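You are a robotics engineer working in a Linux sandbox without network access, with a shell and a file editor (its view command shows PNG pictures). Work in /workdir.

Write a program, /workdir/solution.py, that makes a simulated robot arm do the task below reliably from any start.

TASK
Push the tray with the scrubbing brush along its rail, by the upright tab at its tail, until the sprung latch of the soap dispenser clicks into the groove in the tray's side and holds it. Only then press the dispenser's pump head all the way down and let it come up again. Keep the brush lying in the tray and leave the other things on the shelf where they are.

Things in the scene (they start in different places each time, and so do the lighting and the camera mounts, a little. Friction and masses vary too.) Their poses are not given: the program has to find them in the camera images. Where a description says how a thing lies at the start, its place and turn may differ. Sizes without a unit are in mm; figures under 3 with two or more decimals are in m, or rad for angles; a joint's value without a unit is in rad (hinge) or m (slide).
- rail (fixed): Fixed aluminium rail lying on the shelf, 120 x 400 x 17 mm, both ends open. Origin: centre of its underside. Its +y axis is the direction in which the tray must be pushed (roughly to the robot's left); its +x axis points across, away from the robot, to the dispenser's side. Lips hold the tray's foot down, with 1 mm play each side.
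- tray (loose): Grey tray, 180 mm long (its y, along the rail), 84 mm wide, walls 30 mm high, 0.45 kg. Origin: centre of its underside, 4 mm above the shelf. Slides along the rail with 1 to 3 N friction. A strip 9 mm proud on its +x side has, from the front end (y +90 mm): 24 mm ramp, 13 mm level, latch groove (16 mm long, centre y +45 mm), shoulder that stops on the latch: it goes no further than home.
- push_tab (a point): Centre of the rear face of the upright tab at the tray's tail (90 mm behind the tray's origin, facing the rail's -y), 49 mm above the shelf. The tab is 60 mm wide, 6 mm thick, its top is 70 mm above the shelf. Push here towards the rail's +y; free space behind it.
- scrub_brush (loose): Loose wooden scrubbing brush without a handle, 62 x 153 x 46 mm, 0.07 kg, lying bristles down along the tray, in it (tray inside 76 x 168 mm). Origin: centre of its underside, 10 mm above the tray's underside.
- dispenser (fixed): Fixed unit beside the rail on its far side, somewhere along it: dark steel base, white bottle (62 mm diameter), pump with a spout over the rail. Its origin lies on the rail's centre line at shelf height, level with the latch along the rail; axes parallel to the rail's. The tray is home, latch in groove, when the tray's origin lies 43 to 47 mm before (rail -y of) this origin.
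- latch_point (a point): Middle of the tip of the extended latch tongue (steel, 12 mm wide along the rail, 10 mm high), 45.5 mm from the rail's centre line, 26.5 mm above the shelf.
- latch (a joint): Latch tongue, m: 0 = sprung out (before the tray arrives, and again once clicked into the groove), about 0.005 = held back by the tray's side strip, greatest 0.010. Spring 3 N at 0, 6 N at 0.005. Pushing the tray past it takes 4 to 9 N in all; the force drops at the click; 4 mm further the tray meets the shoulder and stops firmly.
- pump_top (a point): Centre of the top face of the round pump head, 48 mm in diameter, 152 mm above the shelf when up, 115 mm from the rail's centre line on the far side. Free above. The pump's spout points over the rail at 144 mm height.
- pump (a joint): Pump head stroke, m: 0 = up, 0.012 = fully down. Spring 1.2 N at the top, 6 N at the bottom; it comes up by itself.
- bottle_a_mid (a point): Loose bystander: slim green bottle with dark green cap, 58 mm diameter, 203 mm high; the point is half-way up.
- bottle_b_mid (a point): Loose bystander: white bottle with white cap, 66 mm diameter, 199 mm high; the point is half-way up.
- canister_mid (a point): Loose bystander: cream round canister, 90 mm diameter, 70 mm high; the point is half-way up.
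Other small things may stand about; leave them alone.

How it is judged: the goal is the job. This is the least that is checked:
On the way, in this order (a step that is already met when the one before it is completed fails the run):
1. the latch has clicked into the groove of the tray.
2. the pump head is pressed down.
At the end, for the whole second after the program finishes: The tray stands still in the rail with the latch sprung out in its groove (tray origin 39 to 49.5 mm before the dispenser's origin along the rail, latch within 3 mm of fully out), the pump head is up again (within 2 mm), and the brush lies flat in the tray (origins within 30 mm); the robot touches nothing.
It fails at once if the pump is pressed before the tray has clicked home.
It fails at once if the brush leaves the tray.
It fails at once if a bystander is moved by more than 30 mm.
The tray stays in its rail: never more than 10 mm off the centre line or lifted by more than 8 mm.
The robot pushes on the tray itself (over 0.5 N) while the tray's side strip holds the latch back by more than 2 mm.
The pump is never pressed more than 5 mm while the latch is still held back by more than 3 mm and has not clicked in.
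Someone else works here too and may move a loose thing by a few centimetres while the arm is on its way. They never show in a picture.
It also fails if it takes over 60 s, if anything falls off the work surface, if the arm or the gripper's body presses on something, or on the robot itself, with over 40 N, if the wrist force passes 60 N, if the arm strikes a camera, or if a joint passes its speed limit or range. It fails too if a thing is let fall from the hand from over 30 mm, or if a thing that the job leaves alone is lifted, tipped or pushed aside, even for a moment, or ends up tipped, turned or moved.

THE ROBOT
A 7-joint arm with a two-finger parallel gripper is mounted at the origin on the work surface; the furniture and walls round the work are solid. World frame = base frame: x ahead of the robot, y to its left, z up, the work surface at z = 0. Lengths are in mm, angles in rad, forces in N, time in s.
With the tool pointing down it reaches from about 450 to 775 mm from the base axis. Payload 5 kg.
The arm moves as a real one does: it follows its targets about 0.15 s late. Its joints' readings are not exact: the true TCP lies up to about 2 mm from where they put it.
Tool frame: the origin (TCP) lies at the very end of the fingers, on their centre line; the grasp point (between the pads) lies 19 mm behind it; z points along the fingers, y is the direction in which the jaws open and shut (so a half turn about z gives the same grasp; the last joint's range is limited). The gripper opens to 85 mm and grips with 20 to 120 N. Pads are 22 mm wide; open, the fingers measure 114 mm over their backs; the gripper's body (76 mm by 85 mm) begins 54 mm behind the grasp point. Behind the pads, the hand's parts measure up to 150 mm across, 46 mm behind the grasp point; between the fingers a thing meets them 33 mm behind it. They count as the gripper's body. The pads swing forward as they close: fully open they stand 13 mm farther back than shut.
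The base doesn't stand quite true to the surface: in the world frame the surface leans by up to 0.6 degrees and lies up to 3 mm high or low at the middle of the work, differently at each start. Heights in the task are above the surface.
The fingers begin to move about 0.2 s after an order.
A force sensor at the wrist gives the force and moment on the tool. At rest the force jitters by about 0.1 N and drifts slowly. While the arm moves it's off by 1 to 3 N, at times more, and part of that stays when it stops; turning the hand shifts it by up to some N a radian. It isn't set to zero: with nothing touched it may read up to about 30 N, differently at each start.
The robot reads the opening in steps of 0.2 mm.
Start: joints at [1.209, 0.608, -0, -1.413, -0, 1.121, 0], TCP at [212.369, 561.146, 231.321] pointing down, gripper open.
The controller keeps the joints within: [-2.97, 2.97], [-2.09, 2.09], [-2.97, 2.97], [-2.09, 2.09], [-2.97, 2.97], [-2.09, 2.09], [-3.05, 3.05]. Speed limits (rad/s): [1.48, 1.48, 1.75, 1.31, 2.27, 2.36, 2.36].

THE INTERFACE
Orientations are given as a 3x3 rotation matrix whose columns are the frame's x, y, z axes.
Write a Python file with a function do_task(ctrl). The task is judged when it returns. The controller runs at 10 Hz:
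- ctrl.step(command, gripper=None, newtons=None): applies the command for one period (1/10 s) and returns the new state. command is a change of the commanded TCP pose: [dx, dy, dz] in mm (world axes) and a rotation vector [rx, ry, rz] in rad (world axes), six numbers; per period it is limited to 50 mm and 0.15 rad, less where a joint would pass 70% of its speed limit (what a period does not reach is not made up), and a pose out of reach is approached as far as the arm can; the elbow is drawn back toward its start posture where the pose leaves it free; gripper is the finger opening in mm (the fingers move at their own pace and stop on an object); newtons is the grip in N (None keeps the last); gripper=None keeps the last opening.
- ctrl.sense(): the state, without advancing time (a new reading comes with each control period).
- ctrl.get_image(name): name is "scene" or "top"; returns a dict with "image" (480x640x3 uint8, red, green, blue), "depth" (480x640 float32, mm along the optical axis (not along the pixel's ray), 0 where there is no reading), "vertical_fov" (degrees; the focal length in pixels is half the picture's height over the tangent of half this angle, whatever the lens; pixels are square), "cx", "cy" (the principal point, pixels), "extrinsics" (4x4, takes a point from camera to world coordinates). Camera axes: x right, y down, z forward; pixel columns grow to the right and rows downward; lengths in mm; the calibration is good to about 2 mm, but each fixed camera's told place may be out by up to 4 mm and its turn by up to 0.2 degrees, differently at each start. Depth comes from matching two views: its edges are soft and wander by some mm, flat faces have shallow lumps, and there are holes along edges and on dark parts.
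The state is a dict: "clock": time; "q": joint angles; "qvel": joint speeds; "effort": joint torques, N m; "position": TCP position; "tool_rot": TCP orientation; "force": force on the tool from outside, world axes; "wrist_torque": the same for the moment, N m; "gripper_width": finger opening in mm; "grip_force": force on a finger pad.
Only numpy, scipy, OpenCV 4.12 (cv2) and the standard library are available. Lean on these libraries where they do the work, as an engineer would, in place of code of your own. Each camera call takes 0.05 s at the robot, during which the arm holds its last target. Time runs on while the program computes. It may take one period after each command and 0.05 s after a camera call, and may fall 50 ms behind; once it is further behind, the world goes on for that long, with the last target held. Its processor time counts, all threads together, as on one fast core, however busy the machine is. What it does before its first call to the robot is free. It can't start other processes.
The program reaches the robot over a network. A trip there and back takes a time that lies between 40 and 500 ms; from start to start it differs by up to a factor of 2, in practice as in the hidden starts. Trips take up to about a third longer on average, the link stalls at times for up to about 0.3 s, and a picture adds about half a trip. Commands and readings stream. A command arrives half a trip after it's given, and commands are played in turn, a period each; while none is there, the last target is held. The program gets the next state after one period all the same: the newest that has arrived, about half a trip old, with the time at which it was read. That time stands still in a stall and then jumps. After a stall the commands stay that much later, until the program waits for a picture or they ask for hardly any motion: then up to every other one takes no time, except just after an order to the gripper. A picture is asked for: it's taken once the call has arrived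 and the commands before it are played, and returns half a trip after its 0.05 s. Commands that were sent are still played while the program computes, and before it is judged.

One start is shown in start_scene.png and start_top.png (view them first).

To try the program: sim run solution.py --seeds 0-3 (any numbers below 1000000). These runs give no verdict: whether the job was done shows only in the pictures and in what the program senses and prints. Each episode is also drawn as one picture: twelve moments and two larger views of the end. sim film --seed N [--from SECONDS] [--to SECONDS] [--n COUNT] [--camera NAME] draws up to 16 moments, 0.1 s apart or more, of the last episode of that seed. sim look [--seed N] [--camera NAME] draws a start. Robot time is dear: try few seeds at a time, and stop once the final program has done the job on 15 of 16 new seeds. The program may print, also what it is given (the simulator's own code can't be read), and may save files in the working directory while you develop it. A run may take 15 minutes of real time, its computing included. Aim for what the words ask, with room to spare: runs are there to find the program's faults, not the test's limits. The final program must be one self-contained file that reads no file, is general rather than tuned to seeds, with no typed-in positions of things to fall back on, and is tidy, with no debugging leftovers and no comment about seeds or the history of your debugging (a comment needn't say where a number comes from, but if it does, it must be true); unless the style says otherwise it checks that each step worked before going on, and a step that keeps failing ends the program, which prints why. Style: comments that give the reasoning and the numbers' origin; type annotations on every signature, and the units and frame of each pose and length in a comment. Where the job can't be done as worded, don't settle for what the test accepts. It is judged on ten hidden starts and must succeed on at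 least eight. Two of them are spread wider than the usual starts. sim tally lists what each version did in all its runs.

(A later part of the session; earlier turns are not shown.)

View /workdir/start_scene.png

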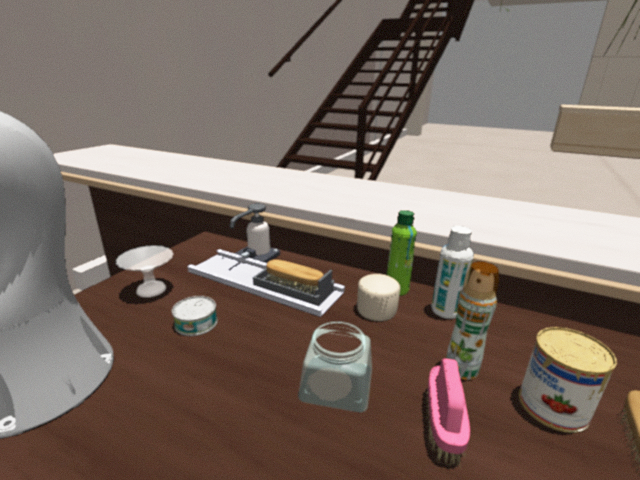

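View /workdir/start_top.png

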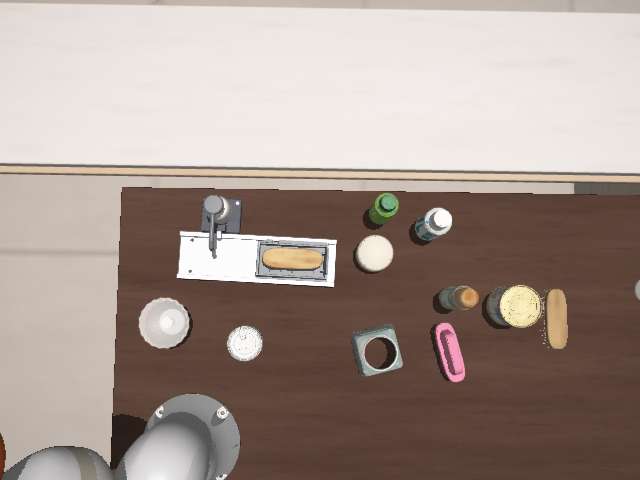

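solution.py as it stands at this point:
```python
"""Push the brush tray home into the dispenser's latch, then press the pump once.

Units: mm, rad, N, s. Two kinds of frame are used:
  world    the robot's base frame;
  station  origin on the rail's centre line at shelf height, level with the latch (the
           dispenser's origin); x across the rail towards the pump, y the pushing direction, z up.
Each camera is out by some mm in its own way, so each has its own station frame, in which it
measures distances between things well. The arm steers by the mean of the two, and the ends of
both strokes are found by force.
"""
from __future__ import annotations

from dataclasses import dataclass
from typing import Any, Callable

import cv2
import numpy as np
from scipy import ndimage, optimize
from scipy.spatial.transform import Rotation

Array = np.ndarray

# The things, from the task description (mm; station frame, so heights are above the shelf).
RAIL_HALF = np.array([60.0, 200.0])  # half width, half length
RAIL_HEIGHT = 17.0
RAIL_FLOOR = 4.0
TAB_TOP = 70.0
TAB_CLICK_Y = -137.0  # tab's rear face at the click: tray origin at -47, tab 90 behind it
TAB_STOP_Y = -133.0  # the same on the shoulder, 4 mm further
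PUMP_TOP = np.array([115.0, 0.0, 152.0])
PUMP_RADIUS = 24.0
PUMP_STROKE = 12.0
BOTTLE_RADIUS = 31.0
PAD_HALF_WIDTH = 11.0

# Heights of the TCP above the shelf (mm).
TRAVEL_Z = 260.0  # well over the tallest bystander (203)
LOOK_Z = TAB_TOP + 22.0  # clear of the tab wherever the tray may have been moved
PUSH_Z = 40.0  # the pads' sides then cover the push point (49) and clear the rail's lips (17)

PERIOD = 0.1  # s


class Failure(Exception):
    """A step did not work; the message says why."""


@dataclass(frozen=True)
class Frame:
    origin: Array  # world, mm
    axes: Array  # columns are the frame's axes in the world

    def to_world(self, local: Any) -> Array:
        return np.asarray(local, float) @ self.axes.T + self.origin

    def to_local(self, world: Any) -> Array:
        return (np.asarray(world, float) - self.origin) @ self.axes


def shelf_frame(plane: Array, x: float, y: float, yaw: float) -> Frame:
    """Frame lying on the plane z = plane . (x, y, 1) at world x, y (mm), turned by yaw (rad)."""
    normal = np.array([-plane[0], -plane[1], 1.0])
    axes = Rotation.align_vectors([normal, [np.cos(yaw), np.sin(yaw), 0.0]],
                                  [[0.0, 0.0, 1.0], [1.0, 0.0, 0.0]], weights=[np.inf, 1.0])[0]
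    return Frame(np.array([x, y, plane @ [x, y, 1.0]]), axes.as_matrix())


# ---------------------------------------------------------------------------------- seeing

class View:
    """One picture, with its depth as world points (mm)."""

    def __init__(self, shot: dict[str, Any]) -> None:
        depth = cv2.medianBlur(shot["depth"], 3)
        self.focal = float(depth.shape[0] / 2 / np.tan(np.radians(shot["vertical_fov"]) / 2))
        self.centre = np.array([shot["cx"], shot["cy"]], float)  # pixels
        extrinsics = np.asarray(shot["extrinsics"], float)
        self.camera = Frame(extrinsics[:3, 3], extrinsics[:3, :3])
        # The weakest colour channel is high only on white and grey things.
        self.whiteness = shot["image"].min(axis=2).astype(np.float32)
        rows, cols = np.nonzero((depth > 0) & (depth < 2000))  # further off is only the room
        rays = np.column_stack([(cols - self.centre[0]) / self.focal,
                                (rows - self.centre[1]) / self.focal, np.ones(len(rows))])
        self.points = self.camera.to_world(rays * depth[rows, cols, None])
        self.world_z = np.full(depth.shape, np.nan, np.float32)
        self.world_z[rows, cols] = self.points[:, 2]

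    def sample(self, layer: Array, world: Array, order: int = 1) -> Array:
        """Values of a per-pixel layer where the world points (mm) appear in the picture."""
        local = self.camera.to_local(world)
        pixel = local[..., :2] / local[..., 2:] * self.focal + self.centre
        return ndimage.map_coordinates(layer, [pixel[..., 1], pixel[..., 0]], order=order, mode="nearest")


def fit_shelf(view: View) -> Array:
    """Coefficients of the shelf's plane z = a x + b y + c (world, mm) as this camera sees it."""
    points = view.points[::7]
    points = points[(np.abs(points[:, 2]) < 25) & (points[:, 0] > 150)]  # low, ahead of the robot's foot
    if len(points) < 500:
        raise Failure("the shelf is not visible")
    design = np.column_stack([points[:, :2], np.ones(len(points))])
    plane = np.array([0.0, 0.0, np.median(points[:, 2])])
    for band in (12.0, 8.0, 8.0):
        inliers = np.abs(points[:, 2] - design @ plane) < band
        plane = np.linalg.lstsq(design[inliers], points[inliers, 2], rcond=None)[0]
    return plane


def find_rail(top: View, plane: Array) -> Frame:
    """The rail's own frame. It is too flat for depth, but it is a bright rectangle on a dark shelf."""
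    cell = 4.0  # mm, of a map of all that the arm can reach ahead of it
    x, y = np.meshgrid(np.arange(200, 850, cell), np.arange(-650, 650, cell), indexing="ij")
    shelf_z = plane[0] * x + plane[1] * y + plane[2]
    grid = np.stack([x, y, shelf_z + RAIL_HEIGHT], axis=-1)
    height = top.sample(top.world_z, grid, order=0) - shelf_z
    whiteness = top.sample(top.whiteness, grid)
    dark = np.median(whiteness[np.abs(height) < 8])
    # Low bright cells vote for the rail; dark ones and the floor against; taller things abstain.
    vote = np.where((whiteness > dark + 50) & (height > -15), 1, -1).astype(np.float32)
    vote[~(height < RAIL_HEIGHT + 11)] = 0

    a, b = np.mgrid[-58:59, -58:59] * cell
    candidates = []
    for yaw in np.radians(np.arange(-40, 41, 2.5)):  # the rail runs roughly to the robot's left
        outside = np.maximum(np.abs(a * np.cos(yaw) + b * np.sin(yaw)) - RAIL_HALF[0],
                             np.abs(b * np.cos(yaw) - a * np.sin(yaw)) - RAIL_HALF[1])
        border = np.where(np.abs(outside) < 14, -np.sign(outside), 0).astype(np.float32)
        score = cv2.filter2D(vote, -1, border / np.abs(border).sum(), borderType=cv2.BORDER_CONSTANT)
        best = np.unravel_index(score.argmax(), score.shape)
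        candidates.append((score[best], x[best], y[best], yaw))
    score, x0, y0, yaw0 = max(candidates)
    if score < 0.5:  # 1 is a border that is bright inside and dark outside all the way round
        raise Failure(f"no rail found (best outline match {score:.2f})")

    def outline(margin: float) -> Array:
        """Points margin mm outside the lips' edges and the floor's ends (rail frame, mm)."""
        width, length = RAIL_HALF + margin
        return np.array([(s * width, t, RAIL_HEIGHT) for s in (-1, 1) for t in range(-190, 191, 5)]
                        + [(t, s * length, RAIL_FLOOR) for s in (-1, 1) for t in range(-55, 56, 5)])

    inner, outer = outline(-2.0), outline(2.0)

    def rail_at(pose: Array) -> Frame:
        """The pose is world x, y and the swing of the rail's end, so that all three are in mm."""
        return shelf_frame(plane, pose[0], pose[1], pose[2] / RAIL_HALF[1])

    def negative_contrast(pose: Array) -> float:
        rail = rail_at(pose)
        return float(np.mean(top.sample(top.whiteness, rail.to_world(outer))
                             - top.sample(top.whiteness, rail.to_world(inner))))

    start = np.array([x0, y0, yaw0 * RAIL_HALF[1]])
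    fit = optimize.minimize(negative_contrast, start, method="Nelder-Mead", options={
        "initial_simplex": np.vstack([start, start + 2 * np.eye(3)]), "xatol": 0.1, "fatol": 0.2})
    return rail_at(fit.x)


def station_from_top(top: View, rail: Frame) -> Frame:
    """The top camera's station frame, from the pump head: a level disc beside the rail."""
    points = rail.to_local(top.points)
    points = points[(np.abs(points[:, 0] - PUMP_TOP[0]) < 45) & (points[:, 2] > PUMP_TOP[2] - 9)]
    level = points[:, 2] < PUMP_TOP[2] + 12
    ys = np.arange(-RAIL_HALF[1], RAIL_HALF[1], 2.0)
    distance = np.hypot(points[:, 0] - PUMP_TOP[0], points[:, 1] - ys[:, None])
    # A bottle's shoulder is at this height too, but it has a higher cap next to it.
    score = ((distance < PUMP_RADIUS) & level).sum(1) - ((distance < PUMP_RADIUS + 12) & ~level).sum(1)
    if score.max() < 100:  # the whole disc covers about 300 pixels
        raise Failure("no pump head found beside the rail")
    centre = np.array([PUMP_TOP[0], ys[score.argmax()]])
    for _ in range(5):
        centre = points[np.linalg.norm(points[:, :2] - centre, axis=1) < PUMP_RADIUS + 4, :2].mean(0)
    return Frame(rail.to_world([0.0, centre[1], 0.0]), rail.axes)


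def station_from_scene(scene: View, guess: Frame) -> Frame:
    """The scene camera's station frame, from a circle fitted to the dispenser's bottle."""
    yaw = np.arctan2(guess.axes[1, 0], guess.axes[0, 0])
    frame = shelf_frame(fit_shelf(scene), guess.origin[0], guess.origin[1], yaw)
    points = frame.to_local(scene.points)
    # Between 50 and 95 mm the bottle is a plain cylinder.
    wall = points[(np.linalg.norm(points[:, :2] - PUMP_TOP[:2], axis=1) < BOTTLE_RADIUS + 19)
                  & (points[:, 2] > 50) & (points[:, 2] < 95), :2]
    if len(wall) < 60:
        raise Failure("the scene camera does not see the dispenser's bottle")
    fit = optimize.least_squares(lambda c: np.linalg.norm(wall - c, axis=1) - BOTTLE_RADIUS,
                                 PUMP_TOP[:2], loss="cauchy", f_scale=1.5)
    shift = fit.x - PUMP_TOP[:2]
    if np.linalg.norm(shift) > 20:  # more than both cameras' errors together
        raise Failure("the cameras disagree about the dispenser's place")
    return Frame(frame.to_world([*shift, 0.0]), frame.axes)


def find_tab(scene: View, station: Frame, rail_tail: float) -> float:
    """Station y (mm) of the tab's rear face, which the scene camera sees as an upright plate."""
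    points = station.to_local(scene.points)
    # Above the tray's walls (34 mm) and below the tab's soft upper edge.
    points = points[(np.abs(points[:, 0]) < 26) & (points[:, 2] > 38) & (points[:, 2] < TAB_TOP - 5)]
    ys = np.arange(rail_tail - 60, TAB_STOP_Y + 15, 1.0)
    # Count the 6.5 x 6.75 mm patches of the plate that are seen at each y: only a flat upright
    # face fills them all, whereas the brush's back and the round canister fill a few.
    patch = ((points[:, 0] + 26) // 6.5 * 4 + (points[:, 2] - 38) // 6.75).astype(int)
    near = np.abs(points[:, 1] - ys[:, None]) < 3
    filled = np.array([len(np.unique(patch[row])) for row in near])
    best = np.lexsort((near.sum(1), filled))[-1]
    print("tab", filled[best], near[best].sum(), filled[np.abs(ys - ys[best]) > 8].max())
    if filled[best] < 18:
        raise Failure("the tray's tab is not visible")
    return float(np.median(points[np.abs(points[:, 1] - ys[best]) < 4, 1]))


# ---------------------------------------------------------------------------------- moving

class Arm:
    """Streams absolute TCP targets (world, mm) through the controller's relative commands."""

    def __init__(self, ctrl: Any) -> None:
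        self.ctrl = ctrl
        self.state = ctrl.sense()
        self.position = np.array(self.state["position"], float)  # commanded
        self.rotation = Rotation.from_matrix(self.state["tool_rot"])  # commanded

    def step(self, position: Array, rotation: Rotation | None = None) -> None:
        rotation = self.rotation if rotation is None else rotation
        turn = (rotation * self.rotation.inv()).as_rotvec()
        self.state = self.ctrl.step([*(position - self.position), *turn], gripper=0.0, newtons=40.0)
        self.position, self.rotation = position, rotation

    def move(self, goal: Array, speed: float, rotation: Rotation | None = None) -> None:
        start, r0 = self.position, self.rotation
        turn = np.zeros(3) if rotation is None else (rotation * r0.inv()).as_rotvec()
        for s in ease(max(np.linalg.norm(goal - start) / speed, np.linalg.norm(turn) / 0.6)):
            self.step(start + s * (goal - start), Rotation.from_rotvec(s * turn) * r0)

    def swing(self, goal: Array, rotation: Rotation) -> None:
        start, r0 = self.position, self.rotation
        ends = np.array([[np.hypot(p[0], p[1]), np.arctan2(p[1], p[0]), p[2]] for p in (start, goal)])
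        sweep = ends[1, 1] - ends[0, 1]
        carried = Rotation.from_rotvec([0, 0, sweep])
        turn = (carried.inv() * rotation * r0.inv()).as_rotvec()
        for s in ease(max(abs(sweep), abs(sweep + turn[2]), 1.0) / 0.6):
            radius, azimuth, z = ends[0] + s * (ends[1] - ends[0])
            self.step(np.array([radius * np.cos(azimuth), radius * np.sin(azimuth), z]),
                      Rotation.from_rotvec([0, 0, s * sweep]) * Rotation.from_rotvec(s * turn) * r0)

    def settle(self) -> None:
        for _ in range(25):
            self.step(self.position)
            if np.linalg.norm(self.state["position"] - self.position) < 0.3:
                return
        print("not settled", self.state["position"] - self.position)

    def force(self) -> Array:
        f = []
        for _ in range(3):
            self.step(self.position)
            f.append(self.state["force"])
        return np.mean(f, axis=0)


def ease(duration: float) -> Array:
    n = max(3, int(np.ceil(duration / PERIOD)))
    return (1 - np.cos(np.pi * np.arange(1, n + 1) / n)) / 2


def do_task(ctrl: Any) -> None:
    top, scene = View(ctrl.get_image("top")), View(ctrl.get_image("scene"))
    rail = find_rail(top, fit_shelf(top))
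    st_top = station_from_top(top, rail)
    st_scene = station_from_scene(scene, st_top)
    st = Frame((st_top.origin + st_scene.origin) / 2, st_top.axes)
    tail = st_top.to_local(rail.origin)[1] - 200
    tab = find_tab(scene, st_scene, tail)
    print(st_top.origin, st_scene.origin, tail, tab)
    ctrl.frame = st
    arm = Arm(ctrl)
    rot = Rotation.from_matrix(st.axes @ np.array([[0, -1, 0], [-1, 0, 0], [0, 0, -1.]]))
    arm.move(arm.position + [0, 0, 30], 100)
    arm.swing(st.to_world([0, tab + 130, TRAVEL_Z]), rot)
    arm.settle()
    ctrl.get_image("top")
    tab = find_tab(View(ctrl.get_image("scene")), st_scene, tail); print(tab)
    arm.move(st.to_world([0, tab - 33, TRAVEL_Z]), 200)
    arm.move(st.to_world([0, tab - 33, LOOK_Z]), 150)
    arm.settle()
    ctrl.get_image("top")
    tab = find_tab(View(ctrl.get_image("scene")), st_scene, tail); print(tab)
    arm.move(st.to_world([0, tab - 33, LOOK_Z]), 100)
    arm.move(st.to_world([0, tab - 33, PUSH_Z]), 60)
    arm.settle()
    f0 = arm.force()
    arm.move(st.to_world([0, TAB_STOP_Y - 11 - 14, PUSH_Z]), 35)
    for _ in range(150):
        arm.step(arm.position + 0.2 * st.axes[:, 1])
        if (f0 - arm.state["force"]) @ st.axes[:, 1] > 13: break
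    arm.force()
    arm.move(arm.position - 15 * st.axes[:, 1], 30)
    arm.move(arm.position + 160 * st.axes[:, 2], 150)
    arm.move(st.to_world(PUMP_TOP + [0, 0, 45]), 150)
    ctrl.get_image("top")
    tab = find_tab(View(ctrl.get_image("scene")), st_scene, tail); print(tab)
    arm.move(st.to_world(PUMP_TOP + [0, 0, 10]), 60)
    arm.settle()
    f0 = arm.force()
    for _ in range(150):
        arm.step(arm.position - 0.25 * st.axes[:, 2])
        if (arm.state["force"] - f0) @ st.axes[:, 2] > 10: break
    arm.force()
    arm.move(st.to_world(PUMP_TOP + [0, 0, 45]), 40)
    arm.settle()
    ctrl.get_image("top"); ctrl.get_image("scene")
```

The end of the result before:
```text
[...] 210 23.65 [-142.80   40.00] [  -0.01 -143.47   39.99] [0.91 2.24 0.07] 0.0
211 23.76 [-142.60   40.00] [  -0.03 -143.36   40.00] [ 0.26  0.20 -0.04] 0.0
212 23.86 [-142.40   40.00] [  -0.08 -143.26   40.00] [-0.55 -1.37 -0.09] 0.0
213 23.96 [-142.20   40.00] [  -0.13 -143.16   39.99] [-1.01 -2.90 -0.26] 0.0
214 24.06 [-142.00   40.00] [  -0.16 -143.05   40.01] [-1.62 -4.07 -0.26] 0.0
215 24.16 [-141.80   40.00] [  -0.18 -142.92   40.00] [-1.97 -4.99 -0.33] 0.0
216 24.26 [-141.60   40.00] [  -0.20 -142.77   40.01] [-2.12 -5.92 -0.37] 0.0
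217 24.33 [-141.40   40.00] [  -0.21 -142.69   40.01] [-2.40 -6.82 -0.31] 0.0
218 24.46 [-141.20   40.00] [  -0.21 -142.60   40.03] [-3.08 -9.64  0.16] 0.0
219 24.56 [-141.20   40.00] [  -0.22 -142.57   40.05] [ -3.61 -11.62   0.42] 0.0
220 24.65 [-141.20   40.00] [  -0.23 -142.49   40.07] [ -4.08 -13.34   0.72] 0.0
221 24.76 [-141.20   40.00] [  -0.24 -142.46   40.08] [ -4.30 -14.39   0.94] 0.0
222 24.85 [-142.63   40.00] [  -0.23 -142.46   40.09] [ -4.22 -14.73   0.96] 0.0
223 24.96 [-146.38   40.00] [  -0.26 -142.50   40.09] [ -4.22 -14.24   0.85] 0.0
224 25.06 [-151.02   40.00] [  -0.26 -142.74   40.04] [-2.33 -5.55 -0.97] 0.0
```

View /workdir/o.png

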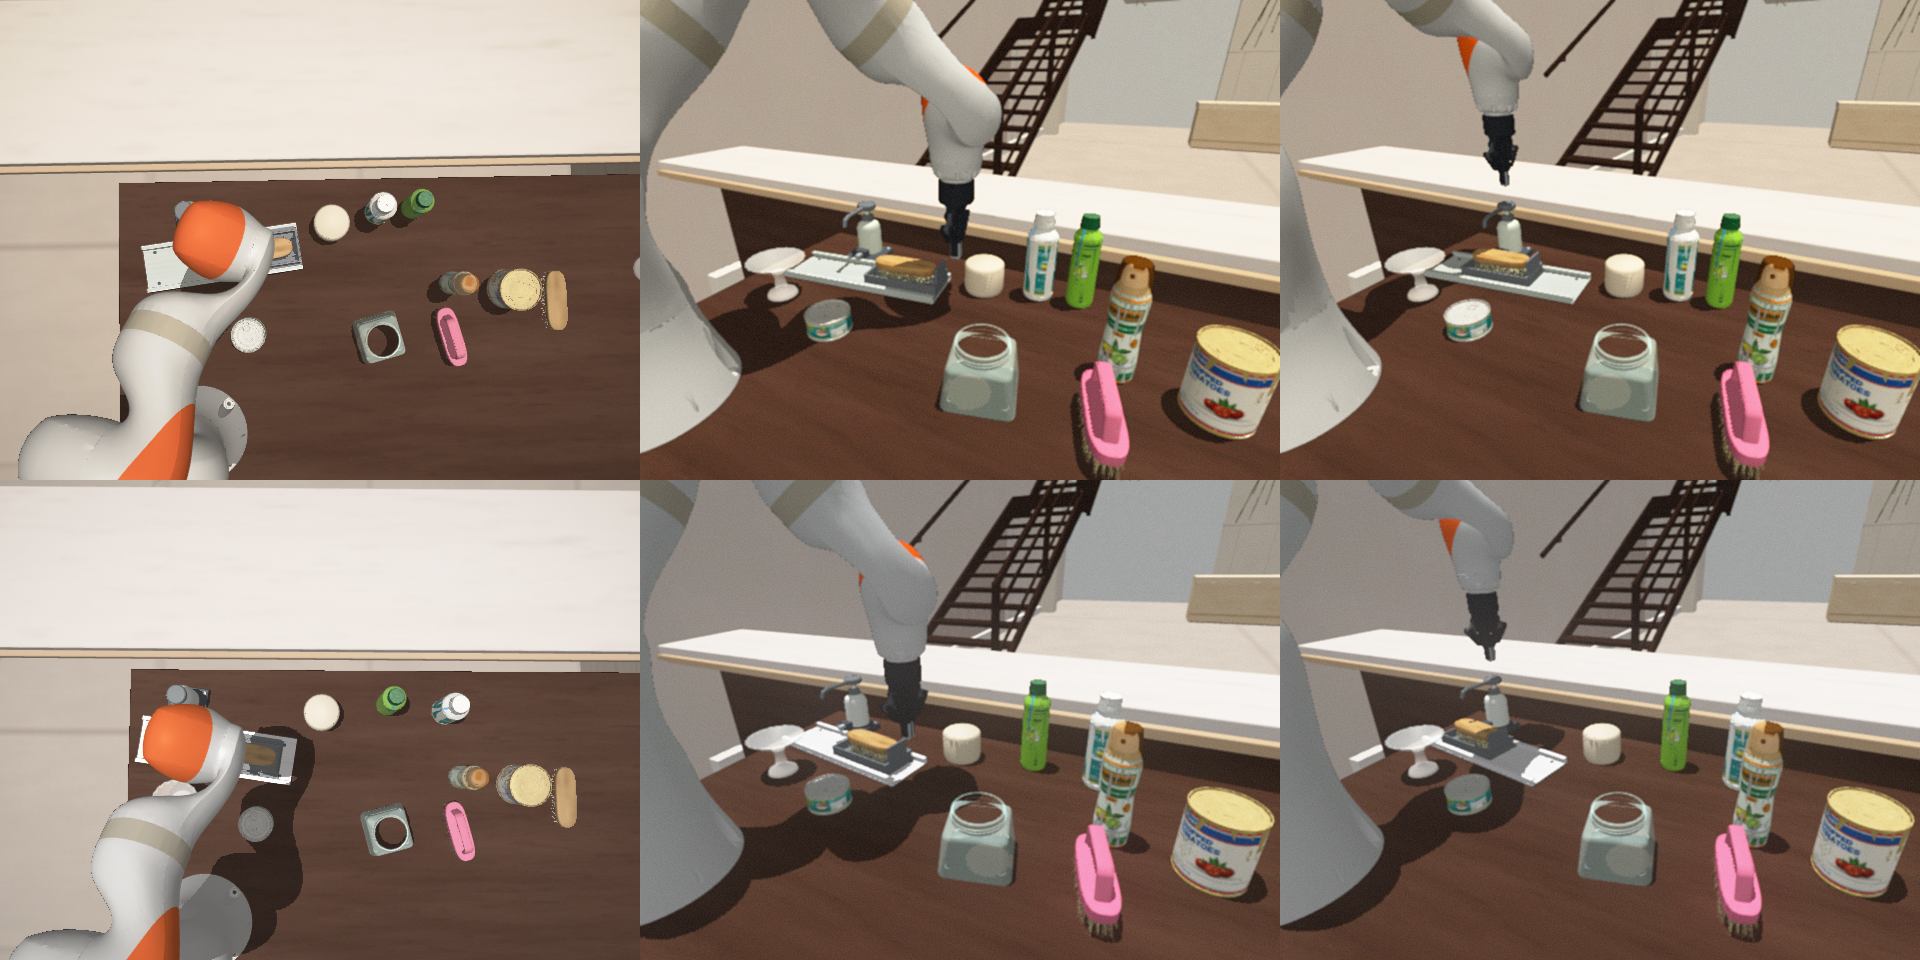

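```bash
cd /workdir; cat > solution.py <<'E'
"""Push the brush tray home into the dispenser's latch, then press the pump once.

Units: mm, rad, N, s. Frames:
  world    the robot's base frame;
  station  the dispenser's frame: origin on the rail's centre line at shelf height, level with the
           latch; x across the rail towards the pump, y the pushing direction, z up.
Each camera is out by some mm in its own way, so each gets its own station frame, in which it
measures distances between things well. The arm steers by the mean of the two, pushes with the
side of its shut fingers, and finds the ends of both strokes by force.
"""
from __future__ import annotations

from dataclasses import dataclass
from typing import Any, Callable

import cv2
import numpy as np
from scipy import ndimage, optimize
from scipy.spatial.transform import Rotation

Array = np.ndarray

# From the task description (mm; places are in the station frame, heights above the shelf).
RAIL_HALF = np.array([60.0, 200.0])  # half width, half length
RAIL_HEIGHT = 17.0
RAIL_FLOOR = 4.0
TAB_TOP = 70.0
TAB_HOME_Y = -133.0  # tab's rear face with the shoulder on the latch: tray at -43, tab 90 behind
CLICK_TO_SHOULDER = 4.0
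PUMP_TOP = np.array([115.0, 0.0, 152.0])
PUMP_RADIUS = 24.0
PUMP_STROKE = 12.0
BOTTLE_RADIUS = 31.0
PAD_HALF_WIDTH = 11.0
PUMP_SPRING_END = 6.0  # N, at the bottom of the stroke
PUMP_SPRING_RATE = 0.4  # N/mm: from 1.2 to 6 N over the stroke
PERIOD = 0.1  # s

# Heights of the TCP (mm, station frame).
TRAVEL_Z = 250.0  # well over the tallest bystander (203)
LOOK_Z = TAB_TOP + 22.0  # clear of the tab wherever the tray may have been moved
PUSH_Z = 40.0  # the pads' sides then cover the push point (49) and clear the rail's lips (17)

# How far the arm may be off a place seen by the cameras (mm). Across the shelf: the cameras'
# mounts (4), their turn (0.2 degrees: 5 on average), the joints (2) and the fits (3). Height does
# not suffer from the turn, as it is measured from the shelf.
PLACE_ERROR = 14.0
HEIGHT_ERROR = 9.0

# The shut hand as stacked boxes (mm, tool frame): from and to behind the TCP, half size in x and
# in y. The gripper's body is from its description, the rest was measured in depth pictures.
HAND_BOXES = ((0, 40, 13, 17), (40, 55, 18, 35), (55, 73, 22, 55), (73, 180, 43, 75), (180, 250, 56, 56))

# Against a hard stop the arm gave 1 mm for each 14 to 35 N, depending on direction (measured).
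ARM_STIFFNESS = 35.0  # N/mm


class Failure(Exception):
    """A step did not work; the message says why."""


@dataclass(frozen=True)
class Frame:
    origin: Array  # world, mm
    axes: Array  # columns are the frame's axes in the world

    def to_world(self, local: Any) -> Array:
        return np.asarray(local, float) @ self.axes.T + self.origin

    def to_local(self, world: Any) -> Array:
        return (np.asarray(world, float) - self.origin) @ self.axes


def shelf_frame(plane: Array, x: float, y: float, yaw: float) -> Frame:
    """Frame lying on the plane z = plane . (x, y, 1) at world x, y (mm), turned by yaw (rad)."""
    normal = np.array([-plane[0], -plane[1], 1.0])
    axes = Rotation.align_vectors([normal, [np.cos(yaw), np.sin(yaw), 0.0]],
                                  [[0.0, 0.0, 1.0], [1.0, 0.0, 0.0]], weights=[np.inf, 1.0])[0]
    return Frame(np.array([x, y, plane @ [x, y, 1.0]]), axes.as_matrix())


# ------------------------------------------------------------------------------------- seeing

class View:
    """One picture, with its depth as world points (mm)."""

    def __init__(self, shot: dict[str, Any]) -> None:
        depth = cv2.medianBlur(shot["depth"], 3)
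        self.focal = float(depth.shape[0] / 2 / np.tan(np.radians(shot["vertical_fov"]) / 2))  # pixels
        self.centre = np.array([shot["cx"], shot["cy"]], float)  # pixels
        extrinsics = np.asarray(shot["extrinsics"], float)
        self.camera = Frame(extrinsics[:3, 3], extrinsics[:3, :3])
        # The weakest colour channel is high only on white and grey things.
        self.whiteness = shot["image"].min(axis=2).astype(np.float32)
        self.valid = depth > 0
        rows, cols = np.nonzero(self.valid)
        rays = np.column_stack([(cols - self.centre[0]) / self.focal,
                                (rows - self.centre[1]) / self.focal, np.ones(len(rows))])
        self.points = self.camera.to_world(rays * depth[rows, cols, None])
        self.world_z = np.full(depth.shape, np.nan, np.float32)
        self.world_z[self.valid] = self.points[:, 2]

    def sample(self, layer: Array, world: Array, order: int = 1) -> Array:
        """Values of a per-pixel layer where the world points (mm) appear in the picture."""
        local = self.camera.to_local(world)
        pixel = local[..., :2] / local[..., 2:] * self.focal + self.centre
        return ndimage.map_coordinates(layer, [pixel[..., 1], pixel[..., 0]], order=order, mode="nearest")


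def fit_shelf(view: View) -> Array:
    """Coefficients of the shelf's plane z = a x + b y + c (world, mm) as this camera sees it."""
    points = view.points[::7]
    # Low points within the arm's reach, ahead of its foot.
    points = points[(np.abs(points[:, 2]) < 25) & (points[:, 0] > 150)
                    & (np.linalg.norm(points[:, :2], axis=1) < 950)]
    if len(points) < 500:
        raise Failure("the shelf is not visible")
    design = np.column_stack([points[:, :2], np.ones(len(points))])
    plane = np.array([0.0, 0.0, np.median(points[:, 2])])
    for band in (12.0, 8.0, 8.0):  # mm
        inliers = np.abs(points[:, 2] - design @ plane) < band
        plane = np.linalg.lstsq(design[inliers], points[inliers, 2], rcond=None)[0]
    return plane


def find_rail(top: View) -> Frame:
    """The rail's own frame. It is too flat for depth, but it is a bright rectangle on a dark shelf."""
    plane = fit_shelf(top)
    cell = 4.0  # mm, of a map (world x, y) of the space ahead of the arm
    x, y = np.meshgrid(np.arange(200, 850, cell), np.arange(-650, 650, cell), indexing="ij")
    shelf_z = plane[0] * x + plane[1] * y + plane[2]
    grid = np.stack([x, y, shelf_z + RAIL_HEIGHT], axis=-1)
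    height = top.sample(top.world_z, grid, order=0) - shelf_z
    whiteness = top.sample(top.whiteness, grid)
    shelf_whiteness = np.median(whiteness[np.abs(height) < 8])
    # Low bright cells vote for the rail, dark ones and the floor against; taller things abstain.
    vote = np.where((whiteness > shelf_whiteness + 50) & (height > -15), 1, -1).astype(np.float32)
    vote[~(height < RAIL_HEIGHT + 11)] = 0

    dx, dy = np.mgrid[-58:59, -58:59] * cell  # mm; holds the rail's outline at any turn
    candidates = []
    for yaw in np.radians(np.arange(-40, 41, 2.5)):  # the rail runs roughly to the robot's left
        outside = np.maximum(np.abs(dx * np.cos(yaw) + dy * np.sin(yaw)) - RAIL_HALF[0],
                             np.abs(dy * np.cos(yaw) - dx * np.sin(yaw)) - RAIL_HALF[1])
        border = np.where(np.abs(outside) < 14, -np.sign(outside), 0).astype(np.float32)
        score = cv2.filter2D(vote, -1, border / np.abs(border).sum(), borderType=cv2.BORDER_CONSTANT)
        best = np.unravel_index(score.argmax(), score.shape)
        candidates.append((score[best], x[best], y[best], yaw))
    match, x0, y0, yaw0 = max(candidates)
    if match < 0.5:  # 1 is a border that is bright inside and dark outside all the way round
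        raise Failure(f"no rail found (best outline match {match:.2f})")

    def outline(margin: float) -> Array:
        """Points margin mm outside the lips' edges and the floor's ends (rail frame, mm)."""
        width, length = RAIL_HALF + margin
        return np.array([(s * width, t, RAIL_HEIGHT) for s in (-1, 1) for t in range(-190, 191, 5)]
                        + [(t, s * length, RAIL_FLOOR) for s in (-1, 1) for t in range(-55, 56, 5)])

    inner, outer = outline(-2.0), outline(2.0)

    def rail_at(pose: Array) -> Frame:
        """The pose is world x, y and the swing of the rail's end, so that all three are in mm."""
        return shelf_frame(plane, pose[0], pose[1], pose[2] / RAIL_HALF[1])

    def negative_contrast(pose: Array) -> float:
        rail = rail_at(pose)
        return float(np.mean(top.sample(top.whiteness, rail.to_world(outer))
                             - top.sample(top.whiteness, rail.to_world(inner))))

    start = np.array([x0, y0, yaw0 * RAIL_HALF[1]])
    fit = optimize.minimize(negative_contrast, start, method="Nelder-Mead", options={
        "initial_simplex": np.vstack([start, start + 2 * np.eye(3)]), "xatol": 0.1, "fatol": 0.2})
    return rail_at(fit.x)


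def station_from_top(top: View, rail: Frame) -> Frame:
    """The top camera's station frame, from the pump head: a level disc beside the rail."""
    points = rail.to_local(top.points)  # rail frame, mm
    points = points[(np.abs(points[:, 0] - PUMP_TOP[0]) < 45) & (points[:, 2] > PUMP_TOP[2] - 9)]
    level = points[:, 2] < PUMP_TOP[2] + 12
    ys = np.arange(-RAIL_HALF[1], RAIL_HALF[1], 2.0)
    distance = np.hypot(points[:, 0] - PUMP_TOP[0], points[:, 1] - ys[:, None])
    # A bystander bottle's shoulder is at this height too, but it has a higher cap next to it.
    score = ((distance < PUMP_RADIUS) & level).sum(1) - ((distance < PUMP_RADIUS + 12) & ~level).sum(1)
    if score.max() < 100:  # the whole disc covers about 300 pixels
        raise Failure("no pump head found beside the rail")
    centre = np.array([PUMP_TOP[0], ys[score.argmax()]])
    for _ in range(5):
        centre = points[np.linalg.norm(points[:, :2] - centre, axis=1) < PUMP_RADIUS + 4, :2].mean(0)
    return Frame(rail.to_world([0.0, centre[1], 0.0]), rail.axes)


def station_from_scene(scene: View, guess: Frame) -> Frame:
    """The scene camera's station frame, from a circle fitted to the dispenser's bottle."""
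    yaw = np.arctan2(guess.axes[1, 0], guess.axes[0, 0])
    frame = shelf_frame(fit_shelf(scene), guess.origin[0], guess.origin[1], yaw)
    points = frame.to_local(scene.points)
    # From 50 to 95 mm above the shelf the bottle is a plain cylinder.
    wall = points[(np.linalg.norm(points[:, :2] - PUMP_TOP[:2], axis=1) < BOTTLE_RADIUS + 19)
                  & (points[:, 2] > 50) & (points[:, 2] < 95), :2]
    if len(wall) < 60:
        raise Failure("the scene camera does not see the dispenser's bottle")

    def off_circle(centre: Array) -> Array:
        return np.linalg.norm(wall - centre, axis=1) - BOTTLE_RADIUS

    shift = optimize.least_squares(off_circle, PUMP_TOP[:2], loss="cauchy", f_scale=1.5).x - PUMP_TOP[:2]
    if np.linalg.norm(shift) > 22:  # mm; more than both cameras' errors together
        raise Failure("the cameras disagree about the dispenser's place")
    return Frame(frame.to_world([*shift, 0.0]), frame.axes)


@dataclass(frozen=True)
class Site:
    """The fixed things, found once."""
    station: Frame  # the one to steer by
    seen_by_top: Frame
    seen_by_scene: Frame
    rail_tail: float  # station y of the rail's rear end, mm


def find_site(top: View, scene: View) -> Site:
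    rail = find_rail(top)
    by_top = station_from_top(top, rail)
    by_scene = station_from_scene(scene, by_top)
    mean = Frame((by_top.origin + by_scene.origin) / 2, by_top.axes)
    return Site(mean, by_top, by_scene, float(by_top.to_local(rail.origin)[1] - RAIL_HALF[1]))


def find_tab(scene: View, site: Site) -> float:
    """Station y (mm) of the tab's rear face, which the scene camera sees as an upright plate."""
    points = site.seen_by_scene.to_local(scene.points)
    # The middle of the tab, above the tray's walls (34 mm) and below its own soft upper edge.
    half_width, low, high = 26.0, 38.0, TAB_TOP - 5
    points = points[(np.abs(points[:, 0]) < half_width) & (points[:, 2] > low) & (points[:, 2] < high)]
    # Cut that window into 8 x 4 patches and count those seen at each y. Only an upright face can
    # fill more than half of them; the brush's back fills a row or two.
    patch = (np.floor((points[:, 0] + half_width) / (2 * half_width) * 8) * 4
             + np.floor((points[:, 2] - low) / (high - low) * 4))
    ys = np.arange(site.rail_tail - 60, TAB_HOME_Y + 15, 1.0)  # the tray may overhang the open end
    near = np.abs(points[:, 1] - ys[:, None]) < 3
    filled = np.array([len(np.unique(patch[row])) for row in near])
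    best = np.lexsort((near.sum(1), filled))[-1]
    if filled[best] < 20:
        raise Failure("the tray's tab is not visible")
    return float(np.median(points[np.abs(points[:, 1] - ys[best]) < 4, 1]))


def things_near_path(points: Array, site: Site, tab: float, ceiling: float) -> Array:
    """Those points (station, mm) under the ceiling height that the pushing hand might meet."""
    x, y, z = points.T
    on_rail = (np.abs(x) < RAIL_HALF[0] + 5) & (y > min(site.rail_tail, tab - 12))
    near = (np.abs(x) < 160) & (y > tab - 160) & (y < TAB_HOME_Y + 80)
    return points[near & ~on_rail & (z > 20) & (z < ceiling)]


def obstacles_from_top(top: View, site: Site, tab: float) -> Array:
    """Obstacle points (station, mm), leaving out the arm and the false depths along its outline."""
    ceiling = TRAVEL_Z - 15
    arm = cv2.dilate((top.world_z > ceiling).astype(np.uint8), np.ones((17, 17), np.uint8)) > 0
    return things_near_path(site.seen_by_top.to_local(top.points[~arm[top.valid]]), site, tab, ceiling)


def look(ctrl: Any, measure: Callable[[Any], Any]) -> Any:
    """Run a measurement that takes its own pictures; depth noise is new in each, so try again."""
    for _ in range(2):
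        try:
            return measure(ctrl)
        except Failure as why:
            print(f"looking again: {why}")
    return measure(ctrl)


# ------------------------------------------------------------------------------------- moving

def ease(duration: float) -> Array:
    """Share of the way reached after each period of a move that starts and ends softly."""
    count = max(3, int(np.ceil(duration / PERIOD)))
    return (1 - np.cos(np.pi * np.arange(1, count + 1) / count)) / 2


class Arm:
    """Streams TCP targets (world, mm) through the controller's relative commands, fingers shut."""

    # Mean turning rate, rad/s. A soft move peaks at 1.57 times this, just under the 70% of the
    # first joint's limit (1.04) at which the controller would cut commands short.
    TURN_RATE = 0.62

    def __init__(self, ctrl: Any) -> None:
        self.ctrl = ctrl
        self.state = ctrl.sense()
        self.target = np.array(self.state["position"], float)  # world, mm
        self.rotation = Rotation.from_matrix(self.state["tool_rot"])  # target, tool to world

    def step(self, target: Array, rotation: Rotation) -> None:
        turn = (rotation * self.rotation.inv()).as_rotvec()
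        self.state = self.ctrl.step([*(target - self.target), *turn], gripper=0.0, newtons=40.0)
        self.target, self.rotation = target, rotation

    def move(self, goal: Array, speed: float, rotation: Rotation | None = None,
             guard: float = np.inf) -> None:
        """Straight move at a mean speed (mm/s); gives up if the force changes by guard newtons."""
        start, start_rotation, start_force = self.target, self.rotation, self.state["force"]
        turn = np.zeros(3) if rotation is None else (rotation * start_rotation.inv()).as_rotvec()
        for share in ease(max(np.linalg.norm(goal - start) / speed, np.linalg.norm(turn) / self.TURN_RATE)):
            self.step(start + share * (goal - start), Rotation.from_rotvec(share * turn) * start_rotation)
            if np.linalg.norm(self.state["force"] - start_force) > guard:
                raise Failure("the hand met something it should not have")

    def swing(self, goal: Array, rotation: Rotation) -> None:
        """Move round the base, since a straight line would pass too close to it."""
        first, last = (np.array([np.hypot(p[0], p[1]), np.arctan2(p[1], p[0]), p[2]])
                       for p in (self.target, goal))  # radius mm, azimuth rad, height mm
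        start_rotation = self.rotation
        sweep = np.array([0.0, 0.0, last[1] - first[1]])
        wrist = (Rotation.from_rotvec(-sweep) * rotation * start_rotation.inv()).as_rotvec()
        # The wrist's joints may turn 1.5 times as fast as the first.
        for share in ease(max(abs(sweep[2]), np.linalg.norm(wrist) / 1.5) / self.TURN_RATE + 0.3):
            radius, azimuth, z = first + share * (last - first)
            self.step(np.array([radius * np.cos(azimuth), radius * np.sin(azimuth), z]),
                      Rotation.from_rotvec(share * sweep) * Rotation.from_rotvec(share * wrist) * start_rotation)

    def settle(self) -> None:
        """Wait until the readings show the arm at its target; make up what the controller cut off."""
        for _ in range(2):
            for _ in range(20):  # 2 s: longer than the link's delay, a stall and the arm's lag
                self.step(self.target, self.rotation)
                if np.linalg.norm(self.state["position"] - self.target) < 0.25:
                    return
            goal, rotation = self.target, self.rotation
            self.target = np.array(self.state["position"], float)
            self.rotation = Rotation.from_matrix(self.state["tool_rot"])
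            self.move(goal, 60.0, rotation, guard=15.0)
        raise Failure("the arm does not reach its target")

    def hold(self) -> Array:
        """Stand still for three periods; returns the mean force reading (world, N)."""
        readings = []
        for _ in range(3):
            self.step(self.target, self.rotation)
            readings.append(self.state["force"])
        return np.mean(readings, axis=0)

    def creep_to_stop(self, direction: Array, zero: Array, firm: float, reach: float,
                      lead: Callable[[float, float], float]) -> Array:
        """Advance along a world direction until it resists with firm newtons over the zero reading.

        Readings come late and the stops are stiff, so the target is never put more than
        lead(travel mm, resistance N) mm beyond the last place that was read. That bounds the force
        however slow the link is. Returns the place of the stop (world, mm), at most reach mm on.
        """
        start = self.target
        for _ in range(int(20 / PERIOD)):
            travel = float((self.state["position"] - start) @ direction)
            resistance = float((zero - self.state["force"]) @ direction)
            if resistance > firm and (zero - self.hold()) @ direction > firm - 1:
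                return np.array(self.state["position"], float)
            if travel > reach:
                break
            allowed = lead(travel, resistance)
            limit = travel + allowed + min(resistance, firm) / ARM_STIFFNESS
            # A third of the lead in a period at most, so that the motion is even.
            advance = np.clip(limit - (self.target - start) @ direction, 0.0, allowed / 3)
            self.step(self.target + advance * direction, self.rotation)
        raise Failure("no firm stop where it should be")


# -------------------------------------------------------------------------------------- the job

def hand_rotation(station: Frame, lean: float = 0.0) -> Rotation:
    """Fingers down, jaws across the rail; lean (rad) tips the wrist away from the robot's base.

    Of the two turns that do this, the one with the tool's x to station -y keeps the last joint
    well inside its range. The lean is about the pushing direction, so the pads stay flat on the tab.
    """
    upright = Rotation.from_matrix([[0.0, -1.0, 0.0], [-1.0, 0.0, 0.0], [0.0, 0.0, -1.0]])
    return Rotation.from_matrix(station.axes) * Rotation.from_rotvec([0.0, lean, 0.0]) * upright


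def pushing_rotation(station: Frame, tab: float) -> Rotation:
    """Lean just enough to keep the wrist, 300 mm behind the TCP, 450 mm from the base axis."""
    path = station.to_world([[0.0, y, PUSH_Z] for y in np.linspace(tab - 40, TAB_HOME_Y, 8)])
    lacking = 450.0 - np.linalg.norm(path[:, :2], axis=1).min()  # mm
    return hand_rotation(station, float(np.arcsin(np.clip(lacking / 300.0, 0.0, 0.35))))


def clearance(obstacles: Array, path: Array, tool_axes: Array) -> float:
    """Least distance (mm) from the obstacles to the hand along a TCP path; all in the station frame."""
    local = (obstacles[None] - path[:, None]) @ tool_axes
    least = np.inf
    for first, last, half_x, half_y in HAND_BOXES:
        outside = np.abs(local + [0, 0, (first + last) / 2]) - [half_x, half_y, (last - first) / 2]
        least = np.linalg.norm(np.maximum(outside, 0), axis=-1).min(initial=least)
    return float(least)


def choose_entry(obstacles: Array, station: Frame, tab: float, rotation: Rotation) -> float:
    """Station y (mm) at which to lower the TCP, sharing the room between the tab and other things."""
    tool_axes = station.axes.T @ rotation.as_matrix()
    options = []
    for gap in np.arange(10.0, 31.0, 4.0):  # mm, from the pads to the tab
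        y = tab - PAD_HALF_WIDTH - gap
        path = np.array([[0.0, y, z] for z in np.linspace(PUSH_Z, TRAVEL_Z, 6)]
                        + [[0.0, s, PUSH_Z] for s in np.linspace(y, TAB_HOME_Y - PAD_HALF_WIDTH, 8)])
        options.append((min(gap, clearance(obstacles, path, tool_axes)), y))
    room, y = max(options)
    if room < 4:
        raise Failure("there is no room for the hand behind the tab")
    return float(y)


def look_for_tab(ctrl: Any, site: Site) -> tuple[float, View]:
    """Station y (mm) of the tab, and the picture it was found in."""
    def measure(ctrl: Any) -> tuple[float, View]:
        scene = View(ctrl.get_image("scene"))
        return find_tab(scene, site), scene

    return look(ctrl, measure)


def enter_behind_tab(arm: Arm, site: Site, tab: float, obstacles: Array) -> None:
    """Lower the fingers behind the tab, looking again on the way since things may have been moved."""
    station = site.station
    # From 140 mm ahead of the tab the arm leaves the top camera a view of all behind it.
    arm.swing(station.to_world([0.0, tab + 140, TRAVEL_Z]), pushing_rotation(station, tab))
    top = View(arm.ctrl.get_image("top"))
    tab, _ = look_for_tab(arm.ctrl, site)
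    obstacles = np.vstack([obstacles, obstacles_from_top(top, site, tab)])
    entry = choose_entry(obstacles, station, tab, arm.rotation)
    arm.move(station.to_world([0.0, entry, TRAVEL_Z]), 220.0)

    # The last look is from just above the tab, to leave little time for a change to go unseen.
    for _ in range(4):
        arm.move(station.to_world([0.0, entry, LOOK_Z]), 150.0, guard=15.0)
        arm.settle()
        tab, scene = look_for_tab(arm.ctrl, site)
        below_hand = things_near_path(site.seen_by_scene.to_local(scene.points), site, tab, LOOK_Z - 12)
        previous, entry = entry, choose_entry(np.vstack([obstacles, below_hand]), station, tab, arm.rotation)
        if abs(entry - previous) < 6:
            arm.move(station.to_world([0.0, entry, PUSH_Z]), 60.0, guard=10.0)
            arm.settle()
            return
    raise Failure("things keep moving about the tab")


class ClickWatch:
    """Paces the end of the push, and notes where the force drops as the latch springs out."""

    def __init__(self) -> None:
        self.plateau = -np.inf  # N, the highest resistance since the last drop
        self.click = -np.inf  # mm of travel at the last drop

    def lead(self, travel: float, resistance: float) -> float:
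        """Allowed lead (mm): short while the shoulder is about to come."""
        if resistance < self.plateau - 1.0:  # the click was measured at over 2 N, the jitter is 0.1 N
            self.click, self.plateau = travel, resistance
        self.plateau = max(self.plateau, resistance)
        return 0.9 if travel < self.click + CLICK_TO_SHOULDER + 3 else 1.8


def push_to_shoulder(arm: Arm, station: Frame) -> bool:
    """Push the tray until it stops firmly; returns whether the click was felt just before that."""
    along = station.axes[:, 1]
    zero = arm.hold()
    slow_from = TAB_HOME_Y - PAD_HALF_WIDTH - PLACE_ERROR  # station y of the TCP, mm
    if station.to_local(arm.target)[1] < slow_from:
        arm.move(station.to_world([0.0, slow_from, PUSH_Z]), 35.0, guard=20.0)
    start, watch = arm.target, ClickWatch()
    reach = slow_from + 2 * PLACE_ERROR + 4 - station.to_local(start)[1]  # mm
    # Passing the latch takes 9 N at most, so 12 N can only be the shoulder.
    stop = arm.creep_to_stop(along, zero, 12.0, reach, watch.lead)
    after_click = float((stop - start) @ along - watch.click)  # mm
    print(f"tray stopped {station.to_local(stop)[1] - slow_from - PLACE_ERROR:+.1f} mm from where expected, "
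          + (f"{after_click:.1f} mm after the click" if np.isfinite(after_click) else "no click felt"))
    return abs(after_click - CLICK_TO_SHOULDER) < 3


def withdraw(arm: Arm, station: Frame) -> None:
    """Back off from whatever the fingers touch, and rise to the travel height."""
    x, y, z = station.to_local(arm.state["position"])  # station, mm
    arm.move(station.to_world([x, y - 8, z + 3]), 30.0)
    arm.move(station.to_world([x, y - 8, TRAVEL_Z]), 200.0)


def latch_tray(arm: Arm, site: Site, tab: float, obstacles: Array) -> None:
    """Push the tray home and confirm it; tab is its last known station y (mm)."""
    for _ in range(2):
        try:
            enter_behind_tab(arm, site, tab, obstacles)
            clicked = push_to_shoulder(arm, site.station)
        except Failure as why:
            print(f"push broken off: {why}")
            withdraw(arm, site.station)
            continue
        withdraw(arm, site.station)
        tab, _ = look_for_tab(arm.ctrl, site)
        print(f"tab seen {tab - TAB_HOME_Y:+.1f} mm from the shoulder position")
        # A click followed by the stop is strong evidence, and the picture need only agree roughly.
        # Without it, the picture must put the tray beyond the place of the click.
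        if abs(tab - TAB_HOME_Y) < (8.0 if clicked else CLICK_TO_SHOULDER - 0.5):
            return
    raise Failure("the tray did not latch, so the pump was left alone")


def pump_lead(travel: float, resistance: float) -> float:
    """Allowed lead (mm): the spring force tells how much of the stroke is left, less 1 N of doubt."""
    left = (PUMP_SPRING_END - 1.0 - resistance) / PUMP_SPRING_RATE
    return float(np.clip(0.8 * left, 0.5, 5.0))


def press_pump(arm: Arm, station: Frame) -> None:
    """Press the head onto its end stop with the fingertips, and check that it follows them back up."""
    up = station.axes[:, 2]
    above = station.to_world(PUMP_TOP + [0.0, 0.0, HEIGHT_ERROR])  # world, mm
    arm.move(station.to_world([*PUMP_TOP[:2], TRAVEL_Z]), 200.0, hand_rotation(station))
    try:
        arm.move(above, 90.0, guard=15.0)
        arm.settle()
        # The spring gives 6 N at most, so 10 N can only be the end stop.
        bottom = arm.creep_to_stop(-up, arm.hold(), 10.0, 2 * HEIGHT_ERROR + PUMP_STROKE, pump_lead)
        arm.move(bottom + (PUMP_STROKE - 1.5) * up, 20.0)
        arm.settle()
        touching = arm.hold()
        arm.move(bottom + (PUMP_STROKE + 6) * up, 20.0)
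        arm.settle()
        spring = float((touching - arm.hold()) @ up)  # N
    finally:
        arm.move(above + 40 * up, 80.0)
    print(f"pump stopped {PUMP_TOP[2] - station.to_local(bottom)[2]:.1f} mm under its seen top; "
          f"{PUMP_STROKE - 1.5} mm higher it still pushed with {spring:.1f} N")
    # The spring gives 1.8 N there; feeling it proves both the stroke's length and the return.
    if spring < 0.8:
        raise Failure("the pump head did not come back up a full stroke")


def survey(ctrl: Any) -> tuple[Site, float, Array]:
    """The fixed things, the tab's station y (mm) and the obstacle points (station, mm)."""
    top, scene = View(ctrl.get_image("top")), View(ctrl.get_image("scene"))
    site = find_site(top, scene)
    tab = find_tab(scene, site)
    return site, tab, obstacles_from_top(top, site, tab)


def do_task(ctrl: Any) -> None:
    try:
        site, tab, obstacles = look(ctrl, survey)
        arm = Arm(ctrl)
        latch_tray(arm, site, tab, obstacles)
        press_pump(arm, site.station)
        arm.settle()
    except Failure as why:
        print(f"stopped: {why}")
    else:
        print("done: tray latched, pump pressed and up again")
E
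cat > off.py <<'E'
import pickle,glob,time
from solution import *
for f in sorted(glob.glob('logs/*.pkl')):
    D=pickle.load(open(f,'rb')); im=D['im']
    top=View(im[0][2]); sc=View(im[1][2]); t=time.process_time(); s=find_site(top,sc); tab=find_tab(sc,s); t1=time.process_time()
    o=obstacles_from_top(top,s,tab); o2=obstacles_from_top(View(im[2][2]),s,tab)
    S=View([d for n,i,d in im if n=='scene'][2]); o3=things_near_path(s.seen_by_scene.to_local(S.points),s,tab,LOOK_Z-12)
    r=pushing_rotation(s.station,tab); ax=s.station.axes.T@r.as_matrix(); t2=time.process_time()
    e=choose_entry(np.vstack([o,o2,o3]),s.station,tab,r); t3=time.process_time()
    path=np.array([[0,e,z] for z in np.linspace(40,250,6)]+[[0,y,40] for y in np.linspace(e,-144,8)])
    print(f,s.station.origin.round(),'yaw %.1f'%np.degrees(np.arctan2(*s.station.axes[1::-1,0])),'tab %.1f tail %.1f gap %.0f'%(tab,s.rail_tail,tab-11-e),[(len(x),round(clearance(x,path,ax))) for x in(o,o2,o3)],'lean %.1f'%np.degrees(np.arcsin(-ax[0,2])),'t %.2f %.2f'%(t1-t,t3-t2))
E
OMP_NUM_THREADS=1 python3 off.py
```

```text
logs/l0.pkl [441. -11.   3.] yaw 7.7 tab -253.5 tail -248.9 gap 10 [(1183, 9), (1174, 10), (1260, 6)] lean 0.0 t 0.84 0.19
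logs/l1.pkl [450.  66.   7.] yaw -8.4 tab -260.9 tail -292.4 gap 22 [(1664, 43), (1368, 43), (1511, 18)] lean 2.7 t 0.85 0.24
```

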